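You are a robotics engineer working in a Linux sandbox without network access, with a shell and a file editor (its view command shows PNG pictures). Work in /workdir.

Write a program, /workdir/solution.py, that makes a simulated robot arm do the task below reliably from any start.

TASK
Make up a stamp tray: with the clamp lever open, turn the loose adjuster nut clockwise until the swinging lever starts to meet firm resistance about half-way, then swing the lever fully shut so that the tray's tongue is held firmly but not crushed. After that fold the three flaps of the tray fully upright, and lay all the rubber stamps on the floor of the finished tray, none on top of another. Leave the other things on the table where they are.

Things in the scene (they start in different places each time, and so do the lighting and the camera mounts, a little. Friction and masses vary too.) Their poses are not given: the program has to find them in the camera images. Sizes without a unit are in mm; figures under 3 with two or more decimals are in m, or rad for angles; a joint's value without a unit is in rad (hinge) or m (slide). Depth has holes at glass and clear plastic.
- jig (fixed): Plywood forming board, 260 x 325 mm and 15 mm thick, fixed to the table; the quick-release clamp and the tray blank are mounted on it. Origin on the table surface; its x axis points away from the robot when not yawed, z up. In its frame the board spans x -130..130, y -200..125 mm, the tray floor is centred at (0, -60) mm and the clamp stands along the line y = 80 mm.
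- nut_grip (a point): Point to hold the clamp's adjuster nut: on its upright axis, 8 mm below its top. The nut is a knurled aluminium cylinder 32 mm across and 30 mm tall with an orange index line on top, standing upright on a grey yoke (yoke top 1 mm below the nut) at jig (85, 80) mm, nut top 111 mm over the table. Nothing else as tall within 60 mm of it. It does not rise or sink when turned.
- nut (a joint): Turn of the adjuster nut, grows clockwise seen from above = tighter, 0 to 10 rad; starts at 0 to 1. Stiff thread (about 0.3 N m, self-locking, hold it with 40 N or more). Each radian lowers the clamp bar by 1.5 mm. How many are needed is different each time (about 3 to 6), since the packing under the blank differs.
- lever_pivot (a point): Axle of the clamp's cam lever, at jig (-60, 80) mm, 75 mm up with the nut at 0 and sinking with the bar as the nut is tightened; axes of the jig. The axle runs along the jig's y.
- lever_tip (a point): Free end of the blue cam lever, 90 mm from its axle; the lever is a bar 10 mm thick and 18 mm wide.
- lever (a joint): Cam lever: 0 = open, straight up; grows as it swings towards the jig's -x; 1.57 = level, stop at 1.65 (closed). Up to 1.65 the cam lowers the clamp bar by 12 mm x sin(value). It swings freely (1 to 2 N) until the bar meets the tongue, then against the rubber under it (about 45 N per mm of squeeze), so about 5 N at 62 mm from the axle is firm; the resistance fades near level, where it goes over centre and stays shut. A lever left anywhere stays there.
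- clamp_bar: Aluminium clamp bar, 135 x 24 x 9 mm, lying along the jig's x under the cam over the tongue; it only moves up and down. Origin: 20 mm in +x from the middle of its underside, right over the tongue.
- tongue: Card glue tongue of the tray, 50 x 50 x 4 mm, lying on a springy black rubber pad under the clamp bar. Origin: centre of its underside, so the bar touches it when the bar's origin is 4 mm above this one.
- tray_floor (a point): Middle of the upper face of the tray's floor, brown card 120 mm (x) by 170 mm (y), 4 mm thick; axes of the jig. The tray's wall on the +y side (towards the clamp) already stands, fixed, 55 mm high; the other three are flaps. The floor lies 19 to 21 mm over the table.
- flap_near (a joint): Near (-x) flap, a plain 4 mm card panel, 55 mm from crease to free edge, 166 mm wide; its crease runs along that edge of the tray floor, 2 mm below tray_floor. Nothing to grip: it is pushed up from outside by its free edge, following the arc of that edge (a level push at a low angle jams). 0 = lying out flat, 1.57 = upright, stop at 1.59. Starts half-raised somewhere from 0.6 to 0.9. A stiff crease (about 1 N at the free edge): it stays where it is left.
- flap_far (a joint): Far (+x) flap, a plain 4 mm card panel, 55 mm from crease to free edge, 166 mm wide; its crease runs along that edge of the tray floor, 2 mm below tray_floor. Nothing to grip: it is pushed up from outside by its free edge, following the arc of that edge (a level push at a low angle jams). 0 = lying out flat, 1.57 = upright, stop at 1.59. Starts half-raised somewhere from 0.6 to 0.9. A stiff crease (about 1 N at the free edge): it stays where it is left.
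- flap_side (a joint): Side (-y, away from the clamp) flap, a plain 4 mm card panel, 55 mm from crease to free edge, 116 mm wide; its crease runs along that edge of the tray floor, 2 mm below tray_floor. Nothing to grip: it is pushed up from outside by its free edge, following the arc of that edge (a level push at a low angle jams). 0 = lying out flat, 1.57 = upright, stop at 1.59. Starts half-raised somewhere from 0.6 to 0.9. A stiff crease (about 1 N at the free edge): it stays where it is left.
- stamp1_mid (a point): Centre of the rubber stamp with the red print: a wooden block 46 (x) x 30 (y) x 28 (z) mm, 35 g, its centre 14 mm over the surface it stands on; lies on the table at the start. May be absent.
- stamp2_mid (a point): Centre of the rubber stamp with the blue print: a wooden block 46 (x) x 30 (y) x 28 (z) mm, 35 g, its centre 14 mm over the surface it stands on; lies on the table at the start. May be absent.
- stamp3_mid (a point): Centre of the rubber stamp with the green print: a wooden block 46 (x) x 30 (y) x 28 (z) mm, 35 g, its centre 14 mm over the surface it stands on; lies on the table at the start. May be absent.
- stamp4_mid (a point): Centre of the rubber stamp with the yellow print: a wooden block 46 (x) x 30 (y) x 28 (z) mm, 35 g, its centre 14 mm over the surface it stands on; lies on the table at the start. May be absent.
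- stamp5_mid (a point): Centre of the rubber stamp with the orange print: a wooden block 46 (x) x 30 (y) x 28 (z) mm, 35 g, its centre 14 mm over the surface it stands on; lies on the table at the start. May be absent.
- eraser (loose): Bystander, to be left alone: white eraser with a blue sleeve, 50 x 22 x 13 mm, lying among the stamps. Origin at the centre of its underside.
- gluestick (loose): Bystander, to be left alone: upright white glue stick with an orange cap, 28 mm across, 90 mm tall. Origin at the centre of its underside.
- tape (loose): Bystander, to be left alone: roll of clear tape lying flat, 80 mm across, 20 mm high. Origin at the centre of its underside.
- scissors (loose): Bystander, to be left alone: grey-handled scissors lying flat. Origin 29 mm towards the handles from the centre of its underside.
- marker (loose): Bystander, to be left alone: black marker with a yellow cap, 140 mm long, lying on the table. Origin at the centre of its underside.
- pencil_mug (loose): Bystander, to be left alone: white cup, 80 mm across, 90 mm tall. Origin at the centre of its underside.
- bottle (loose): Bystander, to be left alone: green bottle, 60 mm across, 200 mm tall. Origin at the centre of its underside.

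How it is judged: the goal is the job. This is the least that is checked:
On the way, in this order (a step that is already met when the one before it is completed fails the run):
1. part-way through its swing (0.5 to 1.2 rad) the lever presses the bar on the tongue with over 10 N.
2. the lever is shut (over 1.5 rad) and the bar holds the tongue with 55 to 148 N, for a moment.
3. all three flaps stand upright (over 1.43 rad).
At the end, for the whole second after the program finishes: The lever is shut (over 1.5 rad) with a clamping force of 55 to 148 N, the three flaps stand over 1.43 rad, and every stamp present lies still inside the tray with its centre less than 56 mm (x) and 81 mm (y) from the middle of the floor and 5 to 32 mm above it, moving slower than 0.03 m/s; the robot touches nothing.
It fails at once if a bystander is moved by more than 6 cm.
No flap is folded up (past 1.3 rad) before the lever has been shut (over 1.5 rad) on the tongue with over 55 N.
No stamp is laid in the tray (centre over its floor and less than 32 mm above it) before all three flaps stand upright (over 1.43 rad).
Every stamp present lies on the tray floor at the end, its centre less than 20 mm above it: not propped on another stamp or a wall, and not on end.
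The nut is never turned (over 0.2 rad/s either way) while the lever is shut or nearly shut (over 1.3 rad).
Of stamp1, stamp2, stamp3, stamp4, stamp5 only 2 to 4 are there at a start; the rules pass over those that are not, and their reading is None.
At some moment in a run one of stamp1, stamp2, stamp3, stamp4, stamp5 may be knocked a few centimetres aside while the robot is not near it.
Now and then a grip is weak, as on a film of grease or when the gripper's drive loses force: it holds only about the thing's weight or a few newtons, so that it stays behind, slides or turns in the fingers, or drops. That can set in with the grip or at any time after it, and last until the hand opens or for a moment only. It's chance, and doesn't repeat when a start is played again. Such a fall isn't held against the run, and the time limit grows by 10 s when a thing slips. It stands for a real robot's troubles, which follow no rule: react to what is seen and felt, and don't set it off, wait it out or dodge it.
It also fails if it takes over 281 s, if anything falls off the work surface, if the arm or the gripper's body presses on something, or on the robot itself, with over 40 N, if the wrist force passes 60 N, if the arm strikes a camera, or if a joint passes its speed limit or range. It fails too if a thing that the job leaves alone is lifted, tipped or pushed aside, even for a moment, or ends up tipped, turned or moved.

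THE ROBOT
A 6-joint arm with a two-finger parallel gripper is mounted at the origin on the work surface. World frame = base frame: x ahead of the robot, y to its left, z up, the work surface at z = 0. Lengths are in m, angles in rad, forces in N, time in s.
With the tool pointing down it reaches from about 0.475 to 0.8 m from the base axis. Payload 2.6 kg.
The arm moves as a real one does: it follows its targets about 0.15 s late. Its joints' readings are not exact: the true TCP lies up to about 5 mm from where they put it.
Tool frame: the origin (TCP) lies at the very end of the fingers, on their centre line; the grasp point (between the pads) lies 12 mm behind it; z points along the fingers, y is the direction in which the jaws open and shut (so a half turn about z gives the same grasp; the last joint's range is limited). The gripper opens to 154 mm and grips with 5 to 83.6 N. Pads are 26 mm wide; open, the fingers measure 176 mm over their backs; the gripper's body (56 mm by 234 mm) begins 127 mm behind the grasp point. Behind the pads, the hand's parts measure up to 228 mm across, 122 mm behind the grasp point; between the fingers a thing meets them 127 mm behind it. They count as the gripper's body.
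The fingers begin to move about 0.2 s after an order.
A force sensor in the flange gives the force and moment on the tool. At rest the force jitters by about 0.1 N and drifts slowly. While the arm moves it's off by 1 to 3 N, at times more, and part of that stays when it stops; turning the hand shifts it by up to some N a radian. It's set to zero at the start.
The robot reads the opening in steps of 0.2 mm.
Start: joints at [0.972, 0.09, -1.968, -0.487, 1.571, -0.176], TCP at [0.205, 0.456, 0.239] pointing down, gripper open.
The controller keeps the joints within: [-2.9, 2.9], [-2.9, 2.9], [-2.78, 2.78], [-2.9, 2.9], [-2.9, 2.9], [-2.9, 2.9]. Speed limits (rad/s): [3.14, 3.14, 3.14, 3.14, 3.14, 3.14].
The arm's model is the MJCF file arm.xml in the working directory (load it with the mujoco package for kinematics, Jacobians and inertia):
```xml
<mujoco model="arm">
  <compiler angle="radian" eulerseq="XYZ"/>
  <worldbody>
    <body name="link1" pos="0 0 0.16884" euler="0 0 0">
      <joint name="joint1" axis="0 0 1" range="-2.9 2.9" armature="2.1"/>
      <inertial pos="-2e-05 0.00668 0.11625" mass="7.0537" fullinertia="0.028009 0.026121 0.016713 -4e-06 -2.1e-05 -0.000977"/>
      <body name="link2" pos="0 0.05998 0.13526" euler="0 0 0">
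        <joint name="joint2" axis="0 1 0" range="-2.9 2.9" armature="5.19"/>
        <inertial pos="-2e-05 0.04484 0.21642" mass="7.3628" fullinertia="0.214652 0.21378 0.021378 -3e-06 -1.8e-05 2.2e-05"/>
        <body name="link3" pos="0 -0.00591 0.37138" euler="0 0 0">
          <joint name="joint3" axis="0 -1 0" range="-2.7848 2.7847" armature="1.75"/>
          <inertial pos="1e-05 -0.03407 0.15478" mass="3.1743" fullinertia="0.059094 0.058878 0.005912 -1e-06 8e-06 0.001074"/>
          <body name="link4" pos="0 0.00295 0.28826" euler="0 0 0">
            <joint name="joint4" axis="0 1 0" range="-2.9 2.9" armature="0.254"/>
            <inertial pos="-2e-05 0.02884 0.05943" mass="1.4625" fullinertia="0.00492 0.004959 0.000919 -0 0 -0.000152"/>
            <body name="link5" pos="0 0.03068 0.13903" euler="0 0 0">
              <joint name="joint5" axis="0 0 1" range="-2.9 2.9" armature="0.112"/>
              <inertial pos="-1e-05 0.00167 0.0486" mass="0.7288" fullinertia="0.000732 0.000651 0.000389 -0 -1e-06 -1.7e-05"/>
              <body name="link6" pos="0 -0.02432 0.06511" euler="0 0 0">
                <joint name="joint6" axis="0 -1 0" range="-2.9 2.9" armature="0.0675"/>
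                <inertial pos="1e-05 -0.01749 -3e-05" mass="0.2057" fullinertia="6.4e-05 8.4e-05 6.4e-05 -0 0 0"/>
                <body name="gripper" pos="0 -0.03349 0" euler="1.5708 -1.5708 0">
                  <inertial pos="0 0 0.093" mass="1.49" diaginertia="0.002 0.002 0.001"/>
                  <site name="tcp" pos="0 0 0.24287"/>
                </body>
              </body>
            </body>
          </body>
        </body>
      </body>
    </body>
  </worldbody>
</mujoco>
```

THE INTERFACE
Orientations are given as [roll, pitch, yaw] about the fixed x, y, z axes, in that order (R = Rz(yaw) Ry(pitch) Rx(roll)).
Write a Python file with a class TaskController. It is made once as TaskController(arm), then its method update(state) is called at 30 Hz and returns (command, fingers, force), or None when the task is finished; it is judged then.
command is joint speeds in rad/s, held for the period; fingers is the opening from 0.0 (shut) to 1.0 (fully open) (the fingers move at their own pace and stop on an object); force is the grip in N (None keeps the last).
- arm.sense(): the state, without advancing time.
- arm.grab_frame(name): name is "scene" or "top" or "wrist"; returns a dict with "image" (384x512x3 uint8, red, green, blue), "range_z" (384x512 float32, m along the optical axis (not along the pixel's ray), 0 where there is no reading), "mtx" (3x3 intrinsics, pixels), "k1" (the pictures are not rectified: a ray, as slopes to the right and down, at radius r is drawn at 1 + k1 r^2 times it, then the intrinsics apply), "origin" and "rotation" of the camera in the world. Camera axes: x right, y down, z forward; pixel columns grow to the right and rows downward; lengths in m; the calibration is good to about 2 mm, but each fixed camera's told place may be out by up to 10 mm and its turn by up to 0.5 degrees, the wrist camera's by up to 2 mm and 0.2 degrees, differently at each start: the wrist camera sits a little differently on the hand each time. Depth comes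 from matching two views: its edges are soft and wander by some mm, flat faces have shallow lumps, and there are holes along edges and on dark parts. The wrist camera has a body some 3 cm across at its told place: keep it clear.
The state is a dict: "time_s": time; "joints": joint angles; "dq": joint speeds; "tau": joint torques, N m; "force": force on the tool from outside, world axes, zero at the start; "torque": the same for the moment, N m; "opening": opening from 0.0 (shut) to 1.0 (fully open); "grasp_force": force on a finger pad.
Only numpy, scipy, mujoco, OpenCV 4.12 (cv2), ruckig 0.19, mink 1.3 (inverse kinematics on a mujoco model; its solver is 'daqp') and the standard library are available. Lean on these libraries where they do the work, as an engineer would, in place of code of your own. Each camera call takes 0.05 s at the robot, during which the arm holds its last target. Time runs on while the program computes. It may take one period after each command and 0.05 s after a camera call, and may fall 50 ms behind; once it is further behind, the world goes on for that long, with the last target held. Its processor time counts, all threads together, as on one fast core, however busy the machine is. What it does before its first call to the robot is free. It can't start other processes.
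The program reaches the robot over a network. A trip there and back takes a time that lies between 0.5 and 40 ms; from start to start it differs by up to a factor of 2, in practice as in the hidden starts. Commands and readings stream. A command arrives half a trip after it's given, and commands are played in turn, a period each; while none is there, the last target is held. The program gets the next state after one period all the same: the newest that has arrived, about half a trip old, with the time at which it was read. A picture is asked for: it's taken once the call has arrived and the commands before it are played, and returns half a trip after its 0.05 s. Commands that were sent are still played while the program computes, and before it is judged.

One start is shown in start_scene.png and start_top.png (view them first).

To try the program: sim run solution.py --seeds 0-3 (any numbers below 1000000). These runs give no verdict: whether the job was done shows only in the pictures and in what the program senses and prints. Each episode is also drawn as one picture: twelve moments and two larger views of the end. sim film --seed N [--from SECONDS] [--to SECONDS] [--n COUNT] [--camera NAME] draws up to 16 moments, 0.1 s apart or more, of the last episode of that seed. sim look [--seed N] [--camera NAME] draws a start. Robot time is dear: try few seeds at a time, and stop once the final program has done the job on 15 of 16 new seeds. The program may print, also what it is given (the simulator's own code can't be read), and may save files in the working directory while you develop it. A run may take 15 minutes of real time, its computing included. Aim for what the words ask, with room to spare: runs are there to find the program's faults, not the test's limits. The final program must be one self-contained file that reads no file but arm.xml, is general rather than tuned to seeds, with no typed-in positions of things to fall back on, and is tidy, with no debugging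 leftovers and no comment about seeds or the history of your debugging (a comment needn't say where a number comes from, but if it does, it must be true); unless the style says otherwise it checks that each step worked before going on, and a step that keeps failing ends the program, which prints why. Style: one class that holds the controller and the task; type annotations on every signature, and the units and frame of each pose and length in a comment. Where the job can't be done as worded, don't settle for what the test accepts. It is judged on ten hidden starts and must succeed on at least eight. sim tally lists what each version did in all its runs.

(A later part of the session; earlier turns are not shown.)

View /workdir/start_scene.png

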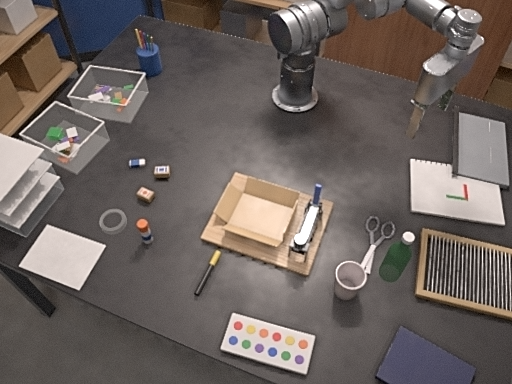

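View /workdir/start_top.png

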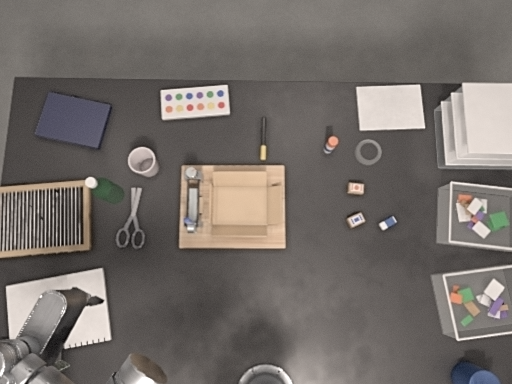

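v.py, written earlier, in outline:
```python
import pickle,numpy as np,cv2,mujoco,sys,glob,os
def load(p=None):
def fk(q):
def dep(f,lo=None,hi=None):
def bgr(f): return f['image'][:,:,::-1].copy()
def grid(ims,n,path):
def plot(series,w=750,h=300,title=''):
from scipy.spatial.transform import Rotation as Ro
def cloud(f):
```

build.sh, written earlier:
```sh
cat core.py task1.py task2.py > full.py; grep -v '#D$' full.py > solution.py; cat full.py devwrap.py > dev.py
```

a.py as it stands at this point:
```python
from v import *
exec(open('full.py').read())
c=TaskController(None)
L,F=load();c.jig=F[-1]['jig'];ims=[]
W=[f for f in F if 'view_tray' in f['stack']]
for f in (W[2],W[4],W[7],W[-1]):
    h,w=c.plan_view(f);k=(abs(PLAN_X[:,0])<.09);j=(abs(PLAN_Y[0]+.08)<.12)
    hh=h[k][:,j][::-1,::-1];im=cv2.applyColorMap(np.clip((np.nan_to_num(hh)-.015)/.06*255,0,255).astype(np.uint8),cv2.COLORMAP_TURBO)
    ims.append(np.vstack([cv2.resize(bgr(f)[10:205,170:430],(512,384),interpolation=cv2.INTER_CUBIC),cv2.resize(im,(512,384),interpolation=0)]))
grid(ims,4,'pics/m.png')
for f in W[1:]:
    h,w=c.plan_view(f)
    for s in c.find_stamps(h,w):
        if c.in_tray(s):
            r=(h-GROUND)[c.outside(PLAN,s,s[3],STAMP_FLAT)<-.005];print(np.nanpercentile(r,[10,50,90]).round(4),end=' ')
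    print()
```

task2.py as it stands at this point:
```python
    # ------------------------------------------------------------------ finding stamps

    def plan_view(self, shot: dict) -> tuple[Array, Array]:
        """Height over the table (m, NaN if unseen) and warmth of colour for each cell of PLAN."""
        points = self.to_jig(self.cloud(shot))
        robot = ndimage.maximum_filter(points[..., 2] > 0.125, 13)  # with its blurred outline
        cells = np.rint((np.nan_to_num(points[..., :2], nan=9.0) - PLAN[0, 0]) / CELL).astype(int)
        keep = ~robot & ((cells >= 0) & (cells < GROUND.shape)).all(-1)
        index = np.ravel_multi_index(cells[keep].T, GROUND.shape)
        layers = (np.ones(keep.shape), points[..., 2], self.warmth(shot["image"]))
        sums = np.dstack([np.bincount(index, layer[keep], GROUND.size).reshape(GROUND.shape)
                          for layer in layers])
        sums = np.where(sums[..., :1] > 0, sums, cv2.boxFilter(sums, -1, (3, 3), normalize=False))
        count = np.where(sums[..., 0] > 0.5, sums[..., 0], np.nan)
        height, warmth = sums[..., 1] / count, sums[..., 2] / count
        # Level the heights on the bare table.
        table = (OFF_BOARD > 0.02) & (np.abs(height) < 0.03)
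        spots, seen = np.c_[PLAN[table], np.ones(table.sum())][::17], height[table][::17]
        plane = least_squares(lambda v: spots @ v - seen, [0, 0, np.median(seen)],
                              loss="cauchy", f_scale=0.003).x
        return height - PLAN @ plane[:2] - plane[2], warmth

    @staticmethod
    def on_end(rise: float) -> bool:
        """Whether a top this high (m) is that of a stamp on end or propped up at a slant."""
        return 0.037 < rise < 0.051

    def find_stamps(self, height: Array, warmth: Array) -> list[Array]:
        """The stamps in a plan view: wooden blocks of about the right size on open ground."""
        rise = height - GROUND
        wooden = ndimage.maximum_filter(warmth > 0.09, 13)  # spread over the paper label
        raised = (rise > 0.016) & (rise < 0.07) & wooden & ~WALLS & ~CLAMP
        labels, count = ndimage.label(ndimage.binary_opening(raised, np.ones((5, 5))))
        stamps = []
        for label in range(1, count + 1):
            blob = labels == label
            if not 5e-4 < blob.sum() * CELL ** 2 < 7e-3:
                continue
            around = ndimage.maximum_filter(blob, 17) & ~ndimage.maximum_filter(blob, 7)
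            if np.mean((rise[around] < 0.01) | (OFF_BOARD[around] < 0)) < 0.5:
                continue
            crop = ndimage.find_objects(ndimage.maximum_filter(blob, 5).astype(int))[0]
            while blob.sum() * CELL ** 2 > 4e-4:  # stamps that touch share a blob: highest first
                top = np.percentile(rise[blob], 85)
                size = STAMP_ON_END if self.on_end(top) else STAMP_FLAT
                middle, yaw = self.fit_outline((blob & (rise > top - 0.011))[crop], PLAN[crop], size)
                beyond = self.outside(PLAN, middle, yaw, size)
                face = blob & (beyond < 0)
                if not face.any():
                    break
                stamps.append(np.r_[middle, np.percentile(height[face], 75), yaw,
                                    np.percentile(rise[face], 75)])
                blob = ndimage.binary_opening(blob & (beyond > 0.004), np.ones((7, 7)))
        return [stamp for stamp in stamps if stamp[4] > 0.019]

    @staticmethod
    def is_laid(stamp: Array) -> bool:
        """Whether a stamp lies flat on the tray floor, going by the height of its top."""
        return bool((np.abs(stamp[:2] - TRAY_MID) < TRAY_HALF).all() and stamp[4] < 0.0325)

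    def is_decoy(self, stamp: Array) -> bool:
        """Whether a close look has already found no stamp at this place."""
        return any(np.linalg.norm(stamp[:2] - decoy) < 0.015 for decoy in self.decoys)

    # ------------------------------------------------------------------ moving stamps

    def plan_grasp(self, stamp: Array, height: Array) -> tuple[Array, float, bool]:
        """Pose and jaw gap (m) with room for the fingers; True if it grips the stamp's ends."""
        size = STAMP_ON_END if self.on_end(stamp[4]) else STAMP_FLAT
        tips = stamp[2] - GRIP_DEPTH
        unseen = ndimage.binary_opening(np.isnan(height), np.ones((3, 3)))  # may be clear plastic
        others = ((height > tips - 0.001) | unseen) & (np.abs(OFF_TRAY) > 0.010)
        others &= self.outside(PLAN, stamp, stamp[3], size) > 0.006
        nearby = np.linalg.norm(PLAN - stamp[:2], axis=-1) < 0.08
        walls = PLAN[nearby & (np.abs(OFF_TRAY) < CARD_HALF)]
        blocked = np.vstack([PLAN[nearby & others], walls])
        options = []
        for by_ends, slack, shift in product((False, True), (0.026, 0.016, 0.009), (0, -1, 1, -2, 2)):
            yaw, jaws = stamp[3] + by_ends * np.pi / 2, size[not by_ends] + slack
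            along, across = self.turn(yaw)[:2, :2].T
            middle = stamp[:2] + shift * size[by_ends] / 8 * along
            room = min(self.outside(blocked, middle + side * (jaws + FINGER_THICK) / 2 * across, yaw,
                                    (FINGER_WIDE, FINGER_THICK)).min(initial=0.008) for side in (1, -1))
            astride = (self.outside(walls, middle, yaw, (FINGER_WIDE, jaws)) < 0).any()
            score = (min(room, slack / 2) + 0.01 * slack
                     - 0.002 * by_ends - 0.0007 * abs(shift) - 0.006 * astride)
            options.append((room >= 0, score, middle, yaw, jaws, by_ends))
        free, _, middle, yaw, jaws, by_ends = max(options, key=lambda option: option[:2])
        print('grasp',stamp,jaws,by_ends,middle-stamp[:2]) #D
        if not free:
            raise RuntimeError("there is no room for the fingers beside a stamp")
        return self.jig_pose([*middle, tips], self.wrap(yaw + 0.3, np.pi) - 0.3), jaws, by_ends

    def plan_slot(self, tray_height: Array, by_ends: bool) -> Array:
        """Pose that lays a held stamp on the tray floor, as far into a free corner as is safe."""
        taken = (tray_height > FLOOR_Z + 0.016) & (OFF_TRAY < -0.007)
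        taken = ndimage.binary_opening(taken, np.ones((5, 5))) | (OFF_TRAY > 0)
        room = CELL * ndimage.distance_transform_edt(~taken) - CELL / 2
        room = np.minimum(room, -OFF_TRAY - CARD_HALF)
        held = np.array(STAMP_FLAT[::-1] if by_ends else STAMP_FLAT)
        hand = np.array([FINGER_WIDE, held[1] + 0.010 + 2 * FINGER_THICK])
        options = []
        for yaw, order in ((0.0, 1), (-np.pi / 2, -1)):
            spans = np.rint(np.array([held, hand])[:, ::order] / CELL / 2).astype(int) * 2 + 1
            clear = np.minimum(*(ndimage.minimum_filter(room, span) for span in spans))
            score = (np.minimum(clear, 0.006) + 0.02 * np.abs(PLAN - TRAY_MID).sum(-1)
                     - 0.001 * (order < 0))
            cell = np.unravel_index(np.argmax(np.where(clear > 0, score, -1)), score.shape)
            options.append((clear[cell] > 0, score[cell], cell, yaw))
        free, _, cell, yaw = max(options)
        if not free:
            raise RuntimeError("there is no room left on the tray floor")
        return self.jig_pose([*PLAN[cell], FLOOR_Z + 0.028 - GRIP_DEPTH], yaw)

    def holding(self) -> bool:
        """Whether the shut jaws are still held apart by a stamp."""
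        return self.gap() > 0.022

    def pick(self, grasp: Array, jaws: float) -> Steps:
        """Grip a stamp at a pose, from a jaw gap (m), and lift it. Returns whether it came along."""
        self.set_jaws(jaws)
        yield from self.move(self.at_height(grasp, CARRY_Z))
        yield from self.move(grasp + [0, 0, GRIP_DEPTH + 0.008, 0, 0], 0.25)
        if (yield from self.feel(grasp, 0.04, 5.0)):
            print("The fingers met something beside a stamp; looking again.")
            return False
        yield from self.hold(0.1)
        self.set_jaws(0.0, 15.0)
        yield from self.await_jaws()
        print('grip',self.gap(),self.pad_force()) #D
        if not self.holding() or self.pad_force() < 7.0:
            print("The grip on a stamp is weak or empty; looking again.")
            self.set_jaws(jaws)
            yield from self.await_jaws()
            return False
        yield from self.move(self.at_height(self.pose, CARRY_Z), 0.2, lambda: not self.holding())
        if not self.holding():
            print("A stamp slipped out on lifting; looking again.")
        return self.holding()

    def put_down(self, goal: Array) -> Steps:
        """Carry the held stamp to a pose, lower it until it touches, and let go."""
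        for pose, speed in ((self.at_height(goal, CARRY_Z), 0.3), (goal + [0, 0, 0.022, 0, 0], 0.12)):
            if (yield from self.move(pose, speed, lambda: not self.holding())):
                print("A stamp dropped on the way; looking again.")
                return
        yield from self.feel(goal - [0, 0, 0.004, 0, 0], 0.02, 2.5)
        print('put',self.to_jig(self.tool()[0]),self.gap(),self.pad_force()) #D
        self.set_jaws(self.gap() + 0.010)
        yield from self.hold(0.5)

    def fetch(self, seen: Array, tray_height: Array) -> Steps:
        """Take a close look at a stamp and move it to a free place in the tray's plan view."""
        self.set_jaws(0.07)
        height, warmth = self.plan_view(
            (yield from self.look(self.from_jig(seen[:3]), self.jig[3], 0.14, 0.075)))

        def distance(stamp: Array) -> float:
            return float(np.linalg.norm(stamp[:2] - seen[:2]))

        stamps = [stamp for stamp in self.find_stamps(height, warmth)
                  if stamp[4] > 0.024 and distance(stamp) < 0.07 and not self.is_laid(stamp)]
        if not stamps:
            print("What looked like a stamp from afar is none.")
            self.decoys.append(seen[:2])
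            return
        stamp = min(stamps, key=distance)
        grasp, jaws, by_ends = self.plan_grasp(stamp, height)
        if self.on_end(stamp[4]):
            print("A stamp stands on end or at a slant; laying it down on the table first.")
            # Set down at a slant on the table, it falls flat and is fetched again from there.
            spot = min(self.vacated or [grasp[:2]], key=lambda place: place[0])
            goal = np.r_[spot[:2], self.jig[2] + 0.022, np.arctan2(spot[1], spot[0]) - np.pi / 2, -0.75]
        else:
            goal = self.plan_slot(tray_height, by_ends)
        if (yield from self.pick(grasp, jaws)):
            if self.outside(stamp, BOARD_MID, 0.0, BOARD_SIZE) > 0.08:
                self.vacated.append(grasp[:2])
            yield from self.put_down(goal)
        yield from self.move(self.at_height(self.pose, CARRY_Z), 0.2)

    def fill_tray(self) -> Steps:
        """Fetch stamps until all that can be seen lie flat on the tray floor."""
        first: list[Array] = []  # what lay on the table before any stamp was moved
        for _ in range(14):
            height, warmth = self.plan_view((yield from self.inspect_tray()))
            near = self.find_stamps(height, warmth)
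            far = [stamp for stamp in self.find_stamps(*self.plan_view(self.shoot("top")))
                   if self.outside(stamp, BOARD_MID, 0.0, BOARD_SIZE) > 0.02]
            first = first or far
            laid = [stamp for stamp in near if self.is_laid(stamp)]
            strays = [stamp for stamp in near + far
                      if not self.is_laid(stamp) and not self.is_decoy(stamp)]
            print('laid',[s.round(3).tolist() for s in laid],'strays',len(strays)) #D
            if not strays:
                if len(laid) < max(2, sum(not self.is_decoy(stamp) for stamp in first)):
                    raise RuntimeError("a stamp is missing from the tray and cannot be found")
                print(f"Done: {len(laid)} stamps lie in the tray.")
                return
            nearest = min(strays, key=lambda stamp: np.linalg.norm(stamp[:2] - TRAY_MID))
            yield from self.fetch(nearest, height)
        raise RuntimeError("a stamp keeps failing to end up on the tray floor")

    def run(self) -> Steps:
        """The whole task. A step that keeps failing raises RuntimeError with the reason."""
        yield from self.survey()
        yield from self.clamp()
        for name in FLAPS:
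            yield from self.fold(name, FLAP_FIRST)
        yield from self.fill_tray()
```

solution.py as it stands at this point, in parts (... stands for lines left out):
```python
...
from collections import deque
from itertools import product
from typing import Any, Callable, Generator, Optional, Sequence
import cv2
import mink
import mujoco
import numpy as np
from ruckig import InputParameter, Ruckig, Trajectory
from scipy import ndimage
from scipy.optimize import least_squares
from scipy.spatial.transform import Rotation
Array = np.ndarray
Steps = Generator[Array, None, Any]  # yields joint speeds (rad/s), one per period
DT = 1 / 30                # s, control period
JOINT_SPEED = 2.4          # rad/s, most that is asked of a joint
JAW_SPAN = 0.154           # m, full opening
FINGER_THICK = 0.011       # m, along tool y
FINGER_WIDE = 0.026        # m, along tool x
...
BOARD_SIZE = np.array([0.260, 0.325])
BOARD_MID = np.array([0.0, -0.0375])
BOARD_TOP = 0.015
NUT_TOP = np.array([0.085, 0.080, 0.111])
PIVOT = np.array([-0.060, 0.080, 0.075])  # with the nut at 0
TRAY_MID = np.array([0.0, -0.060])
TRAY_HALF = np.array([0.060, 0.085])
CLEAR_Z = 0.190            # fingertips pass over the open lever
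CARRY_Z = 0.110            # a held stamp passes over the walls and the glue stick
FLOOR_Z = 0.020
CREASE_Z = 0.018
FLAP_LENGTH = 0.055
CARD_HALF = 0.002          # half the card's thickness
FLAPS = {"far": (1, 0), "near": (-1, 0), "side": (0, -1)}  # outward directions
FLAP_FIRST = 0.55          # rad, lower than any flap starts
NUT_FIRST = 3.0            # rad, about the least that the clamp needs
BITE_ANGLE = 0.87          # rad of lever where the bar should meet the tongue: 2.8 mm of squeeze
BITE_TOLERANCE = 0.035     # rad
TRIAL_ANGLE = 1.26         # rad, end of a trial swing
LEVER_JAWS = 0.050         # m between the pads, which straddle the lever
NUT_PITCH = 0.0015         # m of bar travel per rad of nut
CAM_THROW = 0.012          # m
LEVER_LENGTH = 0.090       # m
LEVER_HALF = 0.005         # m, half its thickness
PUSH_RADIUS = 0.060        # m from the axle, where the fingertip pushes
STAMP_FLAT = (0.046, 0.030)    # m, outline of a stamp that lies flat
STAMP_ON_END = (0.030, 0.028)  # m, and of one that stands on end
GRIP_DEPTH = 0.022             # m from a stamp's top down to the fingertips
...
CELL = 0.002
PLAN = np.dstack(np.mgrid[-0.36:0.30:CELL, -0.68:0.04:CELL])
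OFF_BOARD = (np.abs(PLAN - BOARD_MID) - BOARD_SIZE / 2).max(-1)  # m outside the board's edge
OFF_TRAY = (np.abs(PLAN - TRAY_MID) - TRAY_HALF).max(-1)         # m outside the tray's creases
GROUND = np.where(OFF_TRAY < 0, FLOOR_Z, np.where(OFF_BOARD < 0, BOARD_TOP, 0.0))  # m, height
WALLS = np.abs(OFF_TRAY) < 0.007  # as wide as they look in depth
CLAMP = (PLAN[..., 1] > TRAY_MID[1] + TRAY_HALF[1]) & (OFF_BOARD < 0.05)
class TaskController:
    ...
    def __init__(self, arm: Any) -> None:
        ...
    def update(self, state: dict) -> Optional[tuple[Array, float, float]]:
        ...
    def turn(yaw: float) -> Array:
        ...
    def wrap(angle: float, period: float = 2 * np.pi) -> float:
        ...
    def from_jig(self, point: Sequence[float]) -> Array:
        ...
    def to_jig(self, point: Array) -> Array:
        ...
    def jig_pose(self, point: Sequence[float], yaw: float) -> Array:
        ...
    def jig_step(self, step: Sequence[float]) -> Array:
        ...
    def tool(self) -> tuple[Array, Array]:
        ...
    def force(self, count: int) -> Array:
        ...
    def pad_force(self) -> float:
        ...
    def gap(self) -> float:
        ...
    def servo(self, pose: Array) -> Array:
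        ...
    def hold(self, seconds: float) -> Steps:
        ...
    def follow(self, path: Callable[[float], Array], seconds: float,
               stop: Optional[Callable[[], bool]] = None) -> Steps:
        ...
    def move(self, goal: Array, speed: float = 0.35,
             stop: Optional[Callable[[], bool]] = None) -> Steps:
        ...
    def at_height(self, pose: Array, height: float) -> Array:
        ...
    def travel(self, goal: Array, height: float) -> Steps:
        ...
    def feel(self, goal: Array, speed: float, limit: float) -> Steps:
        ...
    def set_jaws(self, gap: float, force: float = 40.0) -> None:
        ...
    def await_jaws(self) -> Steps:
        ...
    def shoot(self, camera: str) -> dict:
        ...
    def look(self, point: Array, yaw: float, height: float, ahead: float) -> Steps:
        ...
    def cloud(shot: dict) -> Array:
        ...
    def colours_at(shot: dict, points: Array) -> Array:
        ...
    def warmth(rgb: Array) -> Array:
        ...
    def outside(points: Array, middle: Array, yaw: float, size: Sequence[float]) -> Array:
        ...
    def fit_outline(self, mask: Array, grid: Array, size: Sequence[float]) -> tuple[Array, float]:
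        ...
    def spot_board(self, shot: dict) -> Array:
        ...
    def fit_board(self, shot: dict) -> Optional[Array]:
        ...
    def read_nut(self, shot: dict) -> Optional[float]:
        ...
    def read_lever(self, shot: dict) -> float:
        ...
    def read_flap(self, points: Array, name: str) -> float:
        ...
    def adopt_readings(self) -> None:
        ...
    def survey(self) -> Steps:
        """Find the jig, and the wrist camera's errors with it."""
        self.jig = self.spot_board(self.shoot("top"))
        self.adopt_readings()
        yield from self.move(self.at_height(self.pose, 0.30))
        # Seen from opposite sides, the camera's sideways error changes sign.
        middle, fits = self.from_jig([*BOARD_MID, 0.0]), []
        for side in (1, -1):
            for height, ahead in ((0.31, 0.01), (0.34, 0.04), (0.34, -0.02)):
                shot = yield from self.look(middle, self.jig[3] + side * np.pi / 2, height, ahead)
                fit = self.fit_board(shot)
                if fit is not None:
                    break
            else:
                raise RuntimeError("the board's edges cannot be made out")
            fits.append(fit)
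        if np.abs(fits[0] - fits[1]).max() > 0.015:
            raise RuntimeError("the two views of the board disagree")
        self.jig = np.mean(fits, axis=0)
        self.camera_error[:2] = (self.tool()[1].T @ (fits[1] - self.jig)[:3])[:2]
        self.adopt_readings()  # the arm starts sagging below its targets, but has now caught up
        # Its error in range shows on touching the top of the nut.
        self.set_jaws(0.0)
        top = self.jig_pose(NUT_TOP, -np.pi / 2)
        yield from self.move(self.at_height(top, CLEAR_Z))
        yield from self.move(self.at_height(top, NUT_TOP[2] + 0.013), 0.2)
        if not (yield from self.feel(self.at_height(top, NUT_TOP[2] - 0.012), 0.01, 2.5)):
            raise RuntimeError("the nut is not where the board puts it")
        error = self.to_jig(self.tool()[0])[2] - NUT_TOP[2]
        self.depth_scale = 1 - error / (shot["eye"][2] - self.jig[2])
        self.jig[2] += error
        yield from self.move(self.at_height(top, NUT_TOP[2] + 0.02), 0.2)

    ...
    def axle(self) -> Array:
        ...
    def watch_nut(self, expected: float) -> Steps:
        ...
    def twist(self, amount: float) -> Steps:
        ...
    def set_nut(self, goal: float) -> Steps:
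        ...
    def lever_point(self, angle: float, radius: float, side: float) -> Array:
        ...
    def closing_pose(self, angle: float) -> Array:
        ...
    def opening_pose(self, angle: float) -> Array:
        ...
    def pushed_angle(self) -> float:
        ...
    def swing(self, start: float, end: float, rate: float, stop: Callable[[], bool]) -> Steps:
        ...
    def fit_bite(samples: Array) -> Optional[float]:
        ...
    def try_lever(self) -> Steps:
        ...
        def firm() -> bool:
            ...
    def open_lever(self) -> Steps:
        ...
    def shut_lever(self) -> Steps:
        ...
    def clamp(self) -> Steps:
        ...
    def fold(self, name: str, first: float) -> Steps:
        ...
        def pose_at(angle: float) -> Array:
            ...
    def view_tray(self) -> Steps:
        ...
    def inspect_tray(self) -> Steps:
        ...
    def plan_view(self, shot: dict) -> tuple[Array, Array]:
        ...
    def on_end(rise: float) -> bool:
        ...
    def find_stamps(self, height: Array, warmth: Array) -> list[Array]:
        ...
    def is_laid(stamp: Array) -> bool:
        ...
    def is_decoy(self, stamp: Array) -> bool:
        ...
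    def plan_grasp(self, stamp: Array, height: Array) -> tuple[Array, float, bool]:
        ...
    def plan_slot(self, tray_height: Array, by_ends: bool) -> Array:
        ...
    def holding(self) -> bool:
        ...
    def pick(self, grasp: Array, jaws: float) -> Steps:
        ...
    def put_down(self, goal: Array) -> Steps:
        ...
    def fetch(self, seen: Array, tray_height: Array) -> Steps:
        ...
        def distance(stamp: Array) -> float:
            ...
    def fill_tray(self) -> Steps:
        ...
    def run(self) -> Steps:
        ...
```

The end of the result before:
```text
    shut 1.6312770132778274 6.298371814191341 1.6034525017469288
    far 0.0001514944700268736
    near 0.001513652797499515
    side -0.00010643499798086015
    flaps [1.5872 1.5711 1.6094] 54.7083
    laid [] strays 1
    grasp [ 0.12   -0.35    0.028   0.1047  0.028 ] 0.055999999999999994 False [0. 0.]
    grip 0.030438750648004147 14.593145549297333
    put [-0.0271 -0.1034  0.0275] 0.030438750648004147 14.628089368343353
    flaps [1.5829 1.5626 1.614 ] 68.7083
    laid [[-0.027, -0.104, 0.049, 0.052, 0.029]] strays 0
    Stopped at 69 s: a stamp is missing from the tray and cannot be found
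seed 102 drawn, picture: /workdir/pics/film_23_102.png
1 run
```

```bash
cd /workdir; cat > a.py <<'E'
from v import *
exec(open('full.py').read())
c=TaskController(None);ims=[]
for n in sorted(glob.glob('data/r*'),key=os.path.getmtime)[::-1]:
    L,F=load(n);c.jig=F[-1]['jig']
    T=[f for f in F if f['name']=='top'][1:2] or F[:1]
    f=T[0];h,w=c.plan_view(f);rise=h-GROUND
    lab,k=ndimage.label(ndimage.binary_opening((rise>.014)&(OFF_BOARD>.03),np.ones((4,4))));print(n,len([s for s in c.find_stamps(h,w) if c.outside(s,BOARD_MID,0,BOARD_SIZE)>.02]))
    for i in range(1,k+1):
        b=lab==i;ar=ndimage.maximum_filter(b,17)&~ndimage.maximum_filter(b,7)
        if b.sum()>60 and np.mean(rise[ar]<.01)>.3:print('   ',PLAN[b].mean(0).round(2),b.sum()*4,'h',np.percentile(rise[b],[75]).round(3),'w',np.nanpercentile(w[ndimage.maximum_filter(b,5)],[50,90,100]).round(3),'table',np.nanmedian(w[ar]).round(3),np.mean(rise[ar]<.01).round(2))
    if len(ims)<3: ims.append(np.vstack([cv2.applyColorMap(np.clip(np.nan_to_num(x)*255,0,255).astype(np.uint8),cv2.COLORMAP_TURBO)[::-1,::-1] for x in (rise/.04,w/.2)]))
grid(ims,3,'pics/m.png')
E
python a.py 2>/dev/null
```

View /workdir/pics/m.png

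```text
data/r368636.pkl 1
    [ 0.   -0.51] 940 h [0.023] w [0.046 0.07  0.175] table 0.053 1.0
    [ 0.13 -0.35] 1604 h [0.028] w [0.094 0.134 0.203] table 0.049 0.99
    [ 0.24 -0.3 ] 696 h [0.079] w [0.149 0.222 0.285] table 0.049 0.73
data/r362227.pkl 4
    [-0.08 -0.41] 1564 h [0.03] w [0.118 0.176 0.284] table 0.05 1.0
    [ 0.05 -0.51] 1080 h [0.024] w [0.05  0.156 0.306] table 0.069 1.0
    [ 0.15 -0.5 ] 1332 h [0.028] w [0.121 0.162 0.314] table 0.071 1.0
    [ 0.19 -0.34] 1236 h [0.027] w [0.087 0.141 0.213] table 0.067 1.0
    [ 0.24 -0.3 ] 760 h [0.084] w [0.184 0.273 0.298] table 0.054 0.71
data/r389311.pkl 4
    [-0.22 -0.53] 1684 h [0.027] w [0.078 0.136 0.236] table 0.04 1.0
    [-0.2  -0.35] 1156 h [0.026] w [0.109 0.152 0.365] table 0.051 1.0
    [-0.11 -0.56] 1604 h [0.027] w [0.107 0.144 0.279] table 0.044 1.0
    [-0.09 -0.41] 1012 h [0.024] w [0.111 0.169 0.263] table 0.064 1.0
    [ 0.14 -0.37] 996 h [0.085] w [0.179 0.256 0.286] table 0.041 0.7
data/r394557.pkl 3
    [ 0.01 -0.49] 1092 h [0.024] w [0.127 0.174 0.241] table 0.059 1.0
    [ 0.09 -0.46] 1848 h [0.027] w [0.125 0.176 0.263] table 0.045 1.0
    [ 0.14 -0.36] 1280 h [0.026] w [0.122 0.153 0.2  ] table 0.054 0.85
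    [ 0.22 -0.27] 976 h [0.08] w [0.197 0.274 0.333] table 0.043 0.79
data/r370345.pkl 2
    [-0.2  -0.65] 244 h [0.082] w [0.044 0.064 0.068] table 0.052 0.44
    [-0.14 -0.46] 1344 h [0.027] w [0.066 0.116 0.187] table 0.06 0.99
    [ 0.02 -0.43] 1040 h [0.024] w [0.122 0.164 0.253] table 0.077 1.0
    [ 0.21 -0.32] 908 h [0.07] w [0.211 0.285 0.308] table 0.053 0.82
    [ 0.22 -0.11] 248 h [0.019] w [0.164 0.241 0.29 ] table 0.067 0.81
data/r351161.pkl 2
    [-0.12 -0.44] 1172 h [0.025] w [0.114 0.148 0.198] table 0.052 1.0
    [ 0.06 -0.44] 1376 h [0.028] w [0.106 0.15  0.241] table 0.047 1.0
    [ 0.22 -0.35] 1496 h [0.073] w [0.176 0.245 0.363] table 0.033 0.89
data/r392798.pkl 3
    [-0.03 -0.32] 1464 h [0.029] w [0.113 0.149 0.226] table 0.051 1.0
    [-0.03 -0.49] 1376 h [0.027] w [0.12  0.152 0.204] table 0.054 0.99
    [ 0.07 -0.49] 1528 h [0.027] w [0.121 0.16  0.2  ] table 0.057 1.0
    [ 0.22 -0.3 ] 576 h [0.088] w [0.194 0.268 0.285] table 0.049 0.7
data/r357246.pkl 4
    [-0.12 -0.41] 1420 h [0.025] w [0.076 0.14  0.474] table 0.05 1.0
    [-0.01 -0.39] 1232 h [0.027] w [0.105 0.163 0.216] table 0.06 1.0
    [ 0.   -0.52] 1516 h [0.031] w [0.111 0.148 0.218] table 0.051 1.0
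    [ 0.11 -0.48] 1428 h [0.028] w [0.063 0.136 0.215] table 0.051 1.0
    [ 0.22 -0.31] 1476 h [0.08] w [0.192 0.259 0.307] table 0.044 0.83
data/r367400.pkl 2
    [-0.15 -0.43] 1548 h [0.028] w [0.11  0.14  0.181] table 0.038 1.0
    [-0.03 -0.53] 1664 h [0.026] w [0.058 0.116 0.188] table 0.039 1.0
    [ 0.19 -0.33] 844 h [0.08] w [0.201 0.283 0.31 ] table 0.032 0.79
data/r382870.pkl 2
    [-0.15 -0.37] 1328 h [0.031] w [0.055 0.124 0.177] table 0.049 1.0
    [-0.05 -0.38] 1452 h [0.026] w [0.108 0.146 0.244] table 0.047 1.0
    [ 0.2  -0.33] 788 h [0.081] w [0.195 0.276 0.315] table 0.038 0.75
data/r370306.pkl 2
    [-0.15 -0.64] 308 h [0.083] w [0.052 0.08  0.133] table 0.04 0.42
    [-0.07 -0.67] 256 h [0.084] w [0.039 0.052 0.062] table 0.037 0.55
    [-0.06 -0.49] 1252 h [0.026] w [0.12  0.152 0.182] table 0.068 1.0
    [ 0.06 -0.49] 1444 h [0.026] w [0.082 0.138 0.2  ] table 0.061 1.0
    [ 0.17 -0.63] 296 h [0.081] w [0.035 0.048 0.053] table 0.04 0.46
    [ 0.27 -0.28] 724 h [0.08] w [0.15  0.275 0.293] table 0.041 0.79
```

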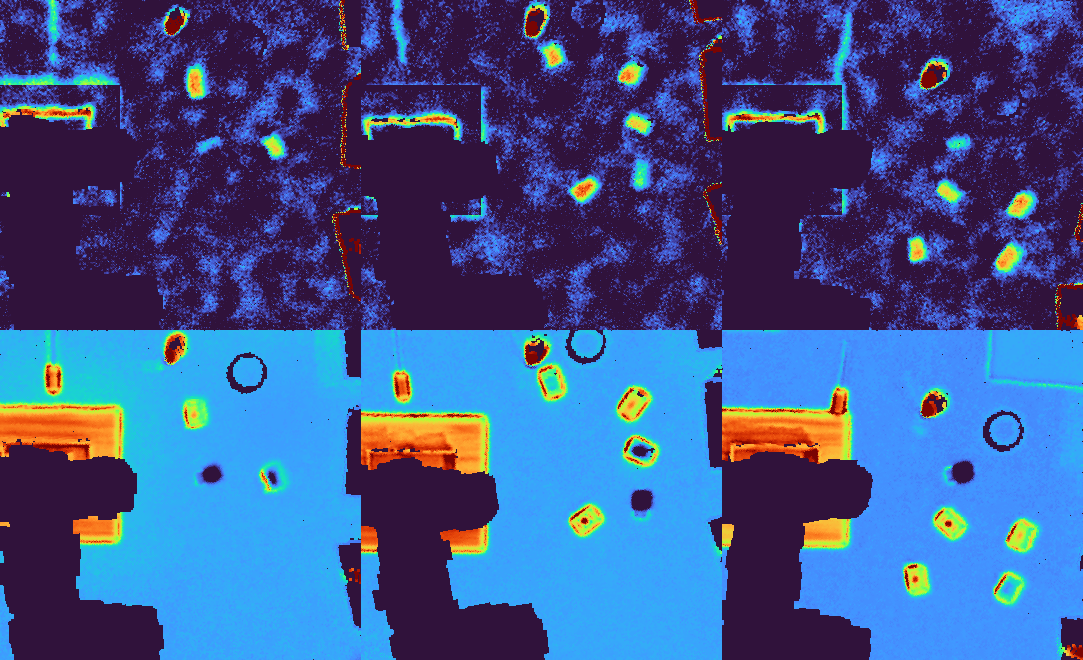

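```bash
cd /workdir; python - <<'E'
s=open('task2.py').read()
a=s.index("    def plan_view");b=s.index("        # Level the heights")
s=s[:a]+'''    def plan_view(self, shot: dict) -> Array:
        """Height over the table (m, NaN if unseen) for each cell of PLAN, from a wrist picture."""
        points = self.to_jig(self.cloud(shot))
        robot = ndimage.maximum_filter(points[..., 2] > 0.125, 13)  # with its blurred outline
        cells = np.rint((np.nan_to_num(points[..., :2], nan=9.0) - PLAN[0, 0]) / CELL).astype(int)
        keep = ~robot & ((cells >= 0) & (cells < GROUND.shape)).all(-1)
        index = np.ravel_multi_index(cells[keep].T, GROUND.shape)
        sums = np.dstack([np.bincount(index, layer[keep], GROUND.size).reshape(GROUND.shape)
                          for layer in (np.ones(keep.shape), points[..., 2])])
        sums = np.where(sums[..., :1] > 0, sums, cv2.boxFilter(sums, -1, (3, 3), normalize=False))
        height = sums[..., 1] / np.where(sums[..., 0] > 0.5, sums[..., 0], np.nan)
'''+s[b:]
def sub(*pairs):
    global s
    for a,b in pairs:
        assert a in s,a
        s=s.replace(a,b)
sub(("- plane[2], warmth","- plane[2]"),
("height: Array, warmth: Array) -> list","height: Array) -> list"),
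("wooden blocks of about the right size","blocks of about the right size"),
('''        wooden = ndimage.maximum_filter(warmth > 0.09, 13)  # spread over the paper label
        raised = (rise > 0.016) & (rise < 0.07) & wooden & ~WALLS & ~CLAMP
''','''        tall = ndimage.maximum_filter((rise > 0.07) & (OFF_BOARD > 0), 11)  # with its flanks
        raised = (rise > 0.016) & (rise < 0.07) & ~tall & ~WALLS & ~CLAMP
'''),
("                if not face.any():\n","                if face.sum() * CELL ** 2 < 0.45 * size[0] * size[1]:\n"),
("if stamp[4] > 0.019]","if stamp[4] > 0.023]"),
("height, warmth = self.plan_view(\n","height = self.plan_view(\n"),
('''self.find_stamps(height, warmth)
                  if stamp[4] > 0.024 and distance''','''self.find_stamps(height)
                  if distance'''),
('''    @staticmethod
    def is_laid(stamp: Array) -> bool:
        """Whether a stamp lies flat on the tray floor, going by the height of its top."""
        return bool((np.abs(stamp[:2] - TRAY_MID) < TRAY_HALF).all() and stamp[4] < 0.0325)
''','''    @staticmethod
    def in_tray(stamp: Array) -> bool:
        """Whether a stamp is over the tray floor."""
        return bool((np.abs(stamp[:2] - TRAY_MID) < TRAY_HALF).all())

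    def is_laid(self, stamp: Array) -> bool:
        """Whether a stamp lies flat on the tray floor, going by the height of its top."""
        return self.in_tray(stamp) and stamp[4] < 0.0325
'''),
('''    # ------------------------------------------------------------------ moving stamps''','''    def sweep(self) -> Steps:
        """Search the area of PLAN from high up. Returns the stamps outside the tray, nearest first."""
        self.set_jaws(JAW_SPAN)
        views = []
        for y in (-0.17, -0.43):  # m, jig frame
            shot = yield from self.look(self.from_jig([-0.03, y, 0.0]), self.jig[3] - np.pi / 2, 0.40, 0.0)
            views.append(self.plan_view(shot))
        inner = np.isnan(views[1]) | ((PLAN[..., 1] > -0.35) & ~np.isnan(views[0]))
        stamps = [stamp for stamp in self.find_stamps(np.where(inner, *views))
                  if not self.in_tray(stamp) and not self.is_decoy(stamp)]
        print('sweep',np.array(stamps)) #D
        return sorted(stamps, key=lambda stamp: np.linalg.norm(stamp[:2] - TRAY_MID))

    # ------------------------------------------------------------------ moving stamps'''),
('"What looked like a stamp from afar is none."','"There is no stamp where one seemed to be."'))
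a=s.index("        first: list[Array] = []");b=s.index('        raise RuntimeError("a stamp keeps failing')
s=s[:a]+'''        first: list[Array] = []    # the stamps as they lay before any was moved
        waiting: list[Array] = []  # found by the latest sweep and not yet tried
        for _ in range(13):
            height = self.plan_view((yield from self.inspect_tray()))
            inside = [stamp for stamp in self.find_stamps(height) if self.in_tray(stamp)]
            badly_laid = [stamp for stamp in inside if not self.is_laid(stamp)]
            print('inside',[s.round(3).tolist() for s in inside]) #D
            if not badly_laid and not waiting:
                waiting = yield from self.sweep()
                first = first or list(waiting)
                if not waiting:
                    if len(inside) < max(2, sum(not self.is_decoy(stamp) for stamp in first)):
                        raise RuntimeError("a stamp is missing from the tray and cannot be found")
                    print(f"Done: {len(inside)} stamps lie in the tray.")
                    return
            yield from self.fetch((badly_laid or waiting).pop(0), height)
'''+s[b:]
sub(("self.look(self.from_jig([-0.03, y, 0.0]), self.jig[3] - np.pi / 2, 0.40, 0.0)","self.look(middle, self.jig[3] - np.pi / 2, 0.40, 0.0)"),("            shot = yield from self.look(middle","            middle = self.from_jig([-0.03, y, 0.0])\n            shot = yield from self.look(middle"))
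open('task2.py','w').write(s)
E
sh build.sh; cat > a.py <<'E'
from v import *
exec(open('full.py').read())
c=TaskController(None)
for n in sorted(glob.glob('data/r*'),key=os.path.getmtime)[-7:]:
    L,F=load(n);c.jig=F[-1]['jig'];print(n)
    for f in F:
        if f['name']=='wrist' and ('view_tray' in f['stack'] or 'fetch' in f['stack']): print('  ',f['stack'][-14:],[tuple((s[[0,1,4]]*1e3).round().astype(int).tolist()) for s in c.find_stamps(c.plan_view(f))])
E
python a.py; sim run dev.py --seeds 102 | tail -18
```

```text
data/r392798.pkl
   view_tray/look []
   ray/fetch/look [(-33, -132, 43), (-26, -306, 28), (-22, -487, 28), (27, -132, 44)]
   view_tray/look []
   ray/fetch/look [(-24, -307, 28), (-22, -486, 28)]
   view_tray/look [(-28, -14, 29)]
   ray/fetch/look [(-23, -483, 28)]
   view_tray/look [(-27, -14, 29), (-23, -105, 29)]
   ray/fetch/look [(72, -484, 28)]
   view_tray/look [(-27, -14, 28), (-24, -104, 29), (28, -14, 28)]
data/r351161.pkl
   view_tray/look []
   ray/fetch/look [(-131, -439, 28), (62, -434, 28)]
   view_tray/look [(-26, -14, 27)]
   ray/fetch/look [(-128, -436, 28)]
   view_tray/look [(-26, -14, 27), (-25, -104, 27)]
data/r370345.pkl
   view_tray/look []
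   ray/fetch/look [(-158, -464, 28), (6, -426, 28)]
   view_tray/look [(-26, -16, 28)]
   ray/fetch/look [(-157, -463, 28)]
   view_tray/look [(-26, -15, 28), (-26, -106, 28)]
data/r394557.pkl
   view_tray/look []
   ray/fetch/look [(-11, -131, 39), (15, -489, 28), (91, -460, 28), (137, -357, 28)]
   view_tray/look [(-28, -14, 28)]
   ray/fetch/look [(14, -484, 28), (91, -458, 28)]
   view_tray/look [(-28, -15, 28), (-26, -104, 28)]
   ray/fetch/look [(14, -482, 28)]
   view_tray/look [(-26, -104, 28), (-28, -14, 28), (30, -14, 28)]
data/r389311.pkl
   view_tray/look []
   ray/fetch/look [(-214, -525, 28), (-200, -337, 28)]
   view_tray/look []
   ray/fetch/look [(-214, -524, 28), (-200, -336, 28)]
   view_tray/look []
   ray/fetch/look [(-214, -524, 28), (-200, -338, 46)]
   view_tray/look []
   ray/fetch/look [(-215, -522, 28), (-186, -318, 30)]
   view_tray/look [(-30, -14, 30)]
   ray/fetch/look [(-208, -529, 28), (-110, -548, 28), (-88, -402, 28)]
   view_tray/look [(-25, -12, 58)]
   ray/fetch/look [(-45, -157, 37), (-23, -12, 58), (21, -155, 39)]
   view_tray/look [(-16, -14, 58)]
   ray/fetch/look [(-14, -14, 58)]
   view_tray/look [(-30, -14, 30), (-11, -185, 28)]
data/r362227.pkl
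   view_tray/look []
   ray/fetch/look [(62, -508, 28), (156, -493, 28), (196, -330, 28)]
   view_tray/look [(-26, -14, 27)]
   ray/fetch/look [(-74, -398, 28)]
   view_tray/look [(-23, -10, 55)]
   ray/fetch/look [(-47, -155, 37), (-22, -10, 55), (-6, -155, 36)]
   view_tray/look [(-27, -14, 27), (-16, -104, 27)]
   ray/fetch/look [(62, -504, 28)]
   view_tray/look [(-27, -14, 27), (-16, -104, 27), (32, -170, 28)]
   ray/fetch/look [(-28, -12, 27), (-16, -102, 27), (31, -168, 28)]
   view_tray/look [(-27, -14, 27), (-16, -104, 27), (30, -22, 27)]
   ray/fetch/look [(156, -490, 28)]
   view_tray/look [(-27, -14, 27), (-16, -104, 27), (31, -22, 27)]
   ray/fetch/look [(154, -488, 28)]
   view_tray/look [(-27, -14, 27), (-14, -104, 27), (32, -22, 27), (41, -125, 45)]
   ray/fetch/look [(-28, -12, 27), (-16, -104, 27), (30, -20, 27), (39, -125, 45)]
   view_tray/look [(-27, -14, 27), (-16, -104, 27), (32, -22, 27)]
   ray/fetch/look [(-72, -399, 30)]
   view_tray/look [(-26, -14, 27), (-15, -106, 27), (4, -66, 35), (34, -21, 27)]
data/r368636.pkl
   view_tray/look []
   ray/fetch/look [(-35, -132, 41), (-8, -508, 28), (36, -131, 40), (120, -350, 28)]
   view_tray/look [(-27, -104, 29)]
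    flaps [1.5883 1.5583 1.6072] 54.6333
    inside []
    sweep [[-0.006  -0.506   0.0284  0.3665  0.0284]
     [ 0.121  -0.35    0.0275  0.1571  0.0275]]
    grasp [ 0.12   -0.352   0.028   0.1571  0.028 ] 0.055999999999999994 False [0. 0.]
    grip 0.030438750648004147 14.66445654630661
    put [-0.0271 -0.1034  0.0275] 0.030288063763608087 14.69526395201683
    flaps [1.5885 1.5617 1.6131] 72.2833
    inside [[-0.027, -0.104, 0.049, 0.052, 0.029]]
    grasp [-0.0073 -0.5047  0.028   0.2618  0.028 ] 0.055999999999999994 False [0. 0.]
    grip 0.03089081130119233 14.386963695287704
    put [-0.0268 -0.0153  0.0271] 0.030740124416796265 14.5552396774292
    flaps [1.5868 1.5609 1.612 ] 87.2333
    inside [[-0.027, -0.014, 0.049, 0.052, 0.029], [-0.027, -0.104, 0.049, 0.052, 0.029]]
    sweep []
    Done: 2 stamps lie in the tray.
seed 102 drawn, picture: /workdir/pics/film_24_102.png
1 run
```

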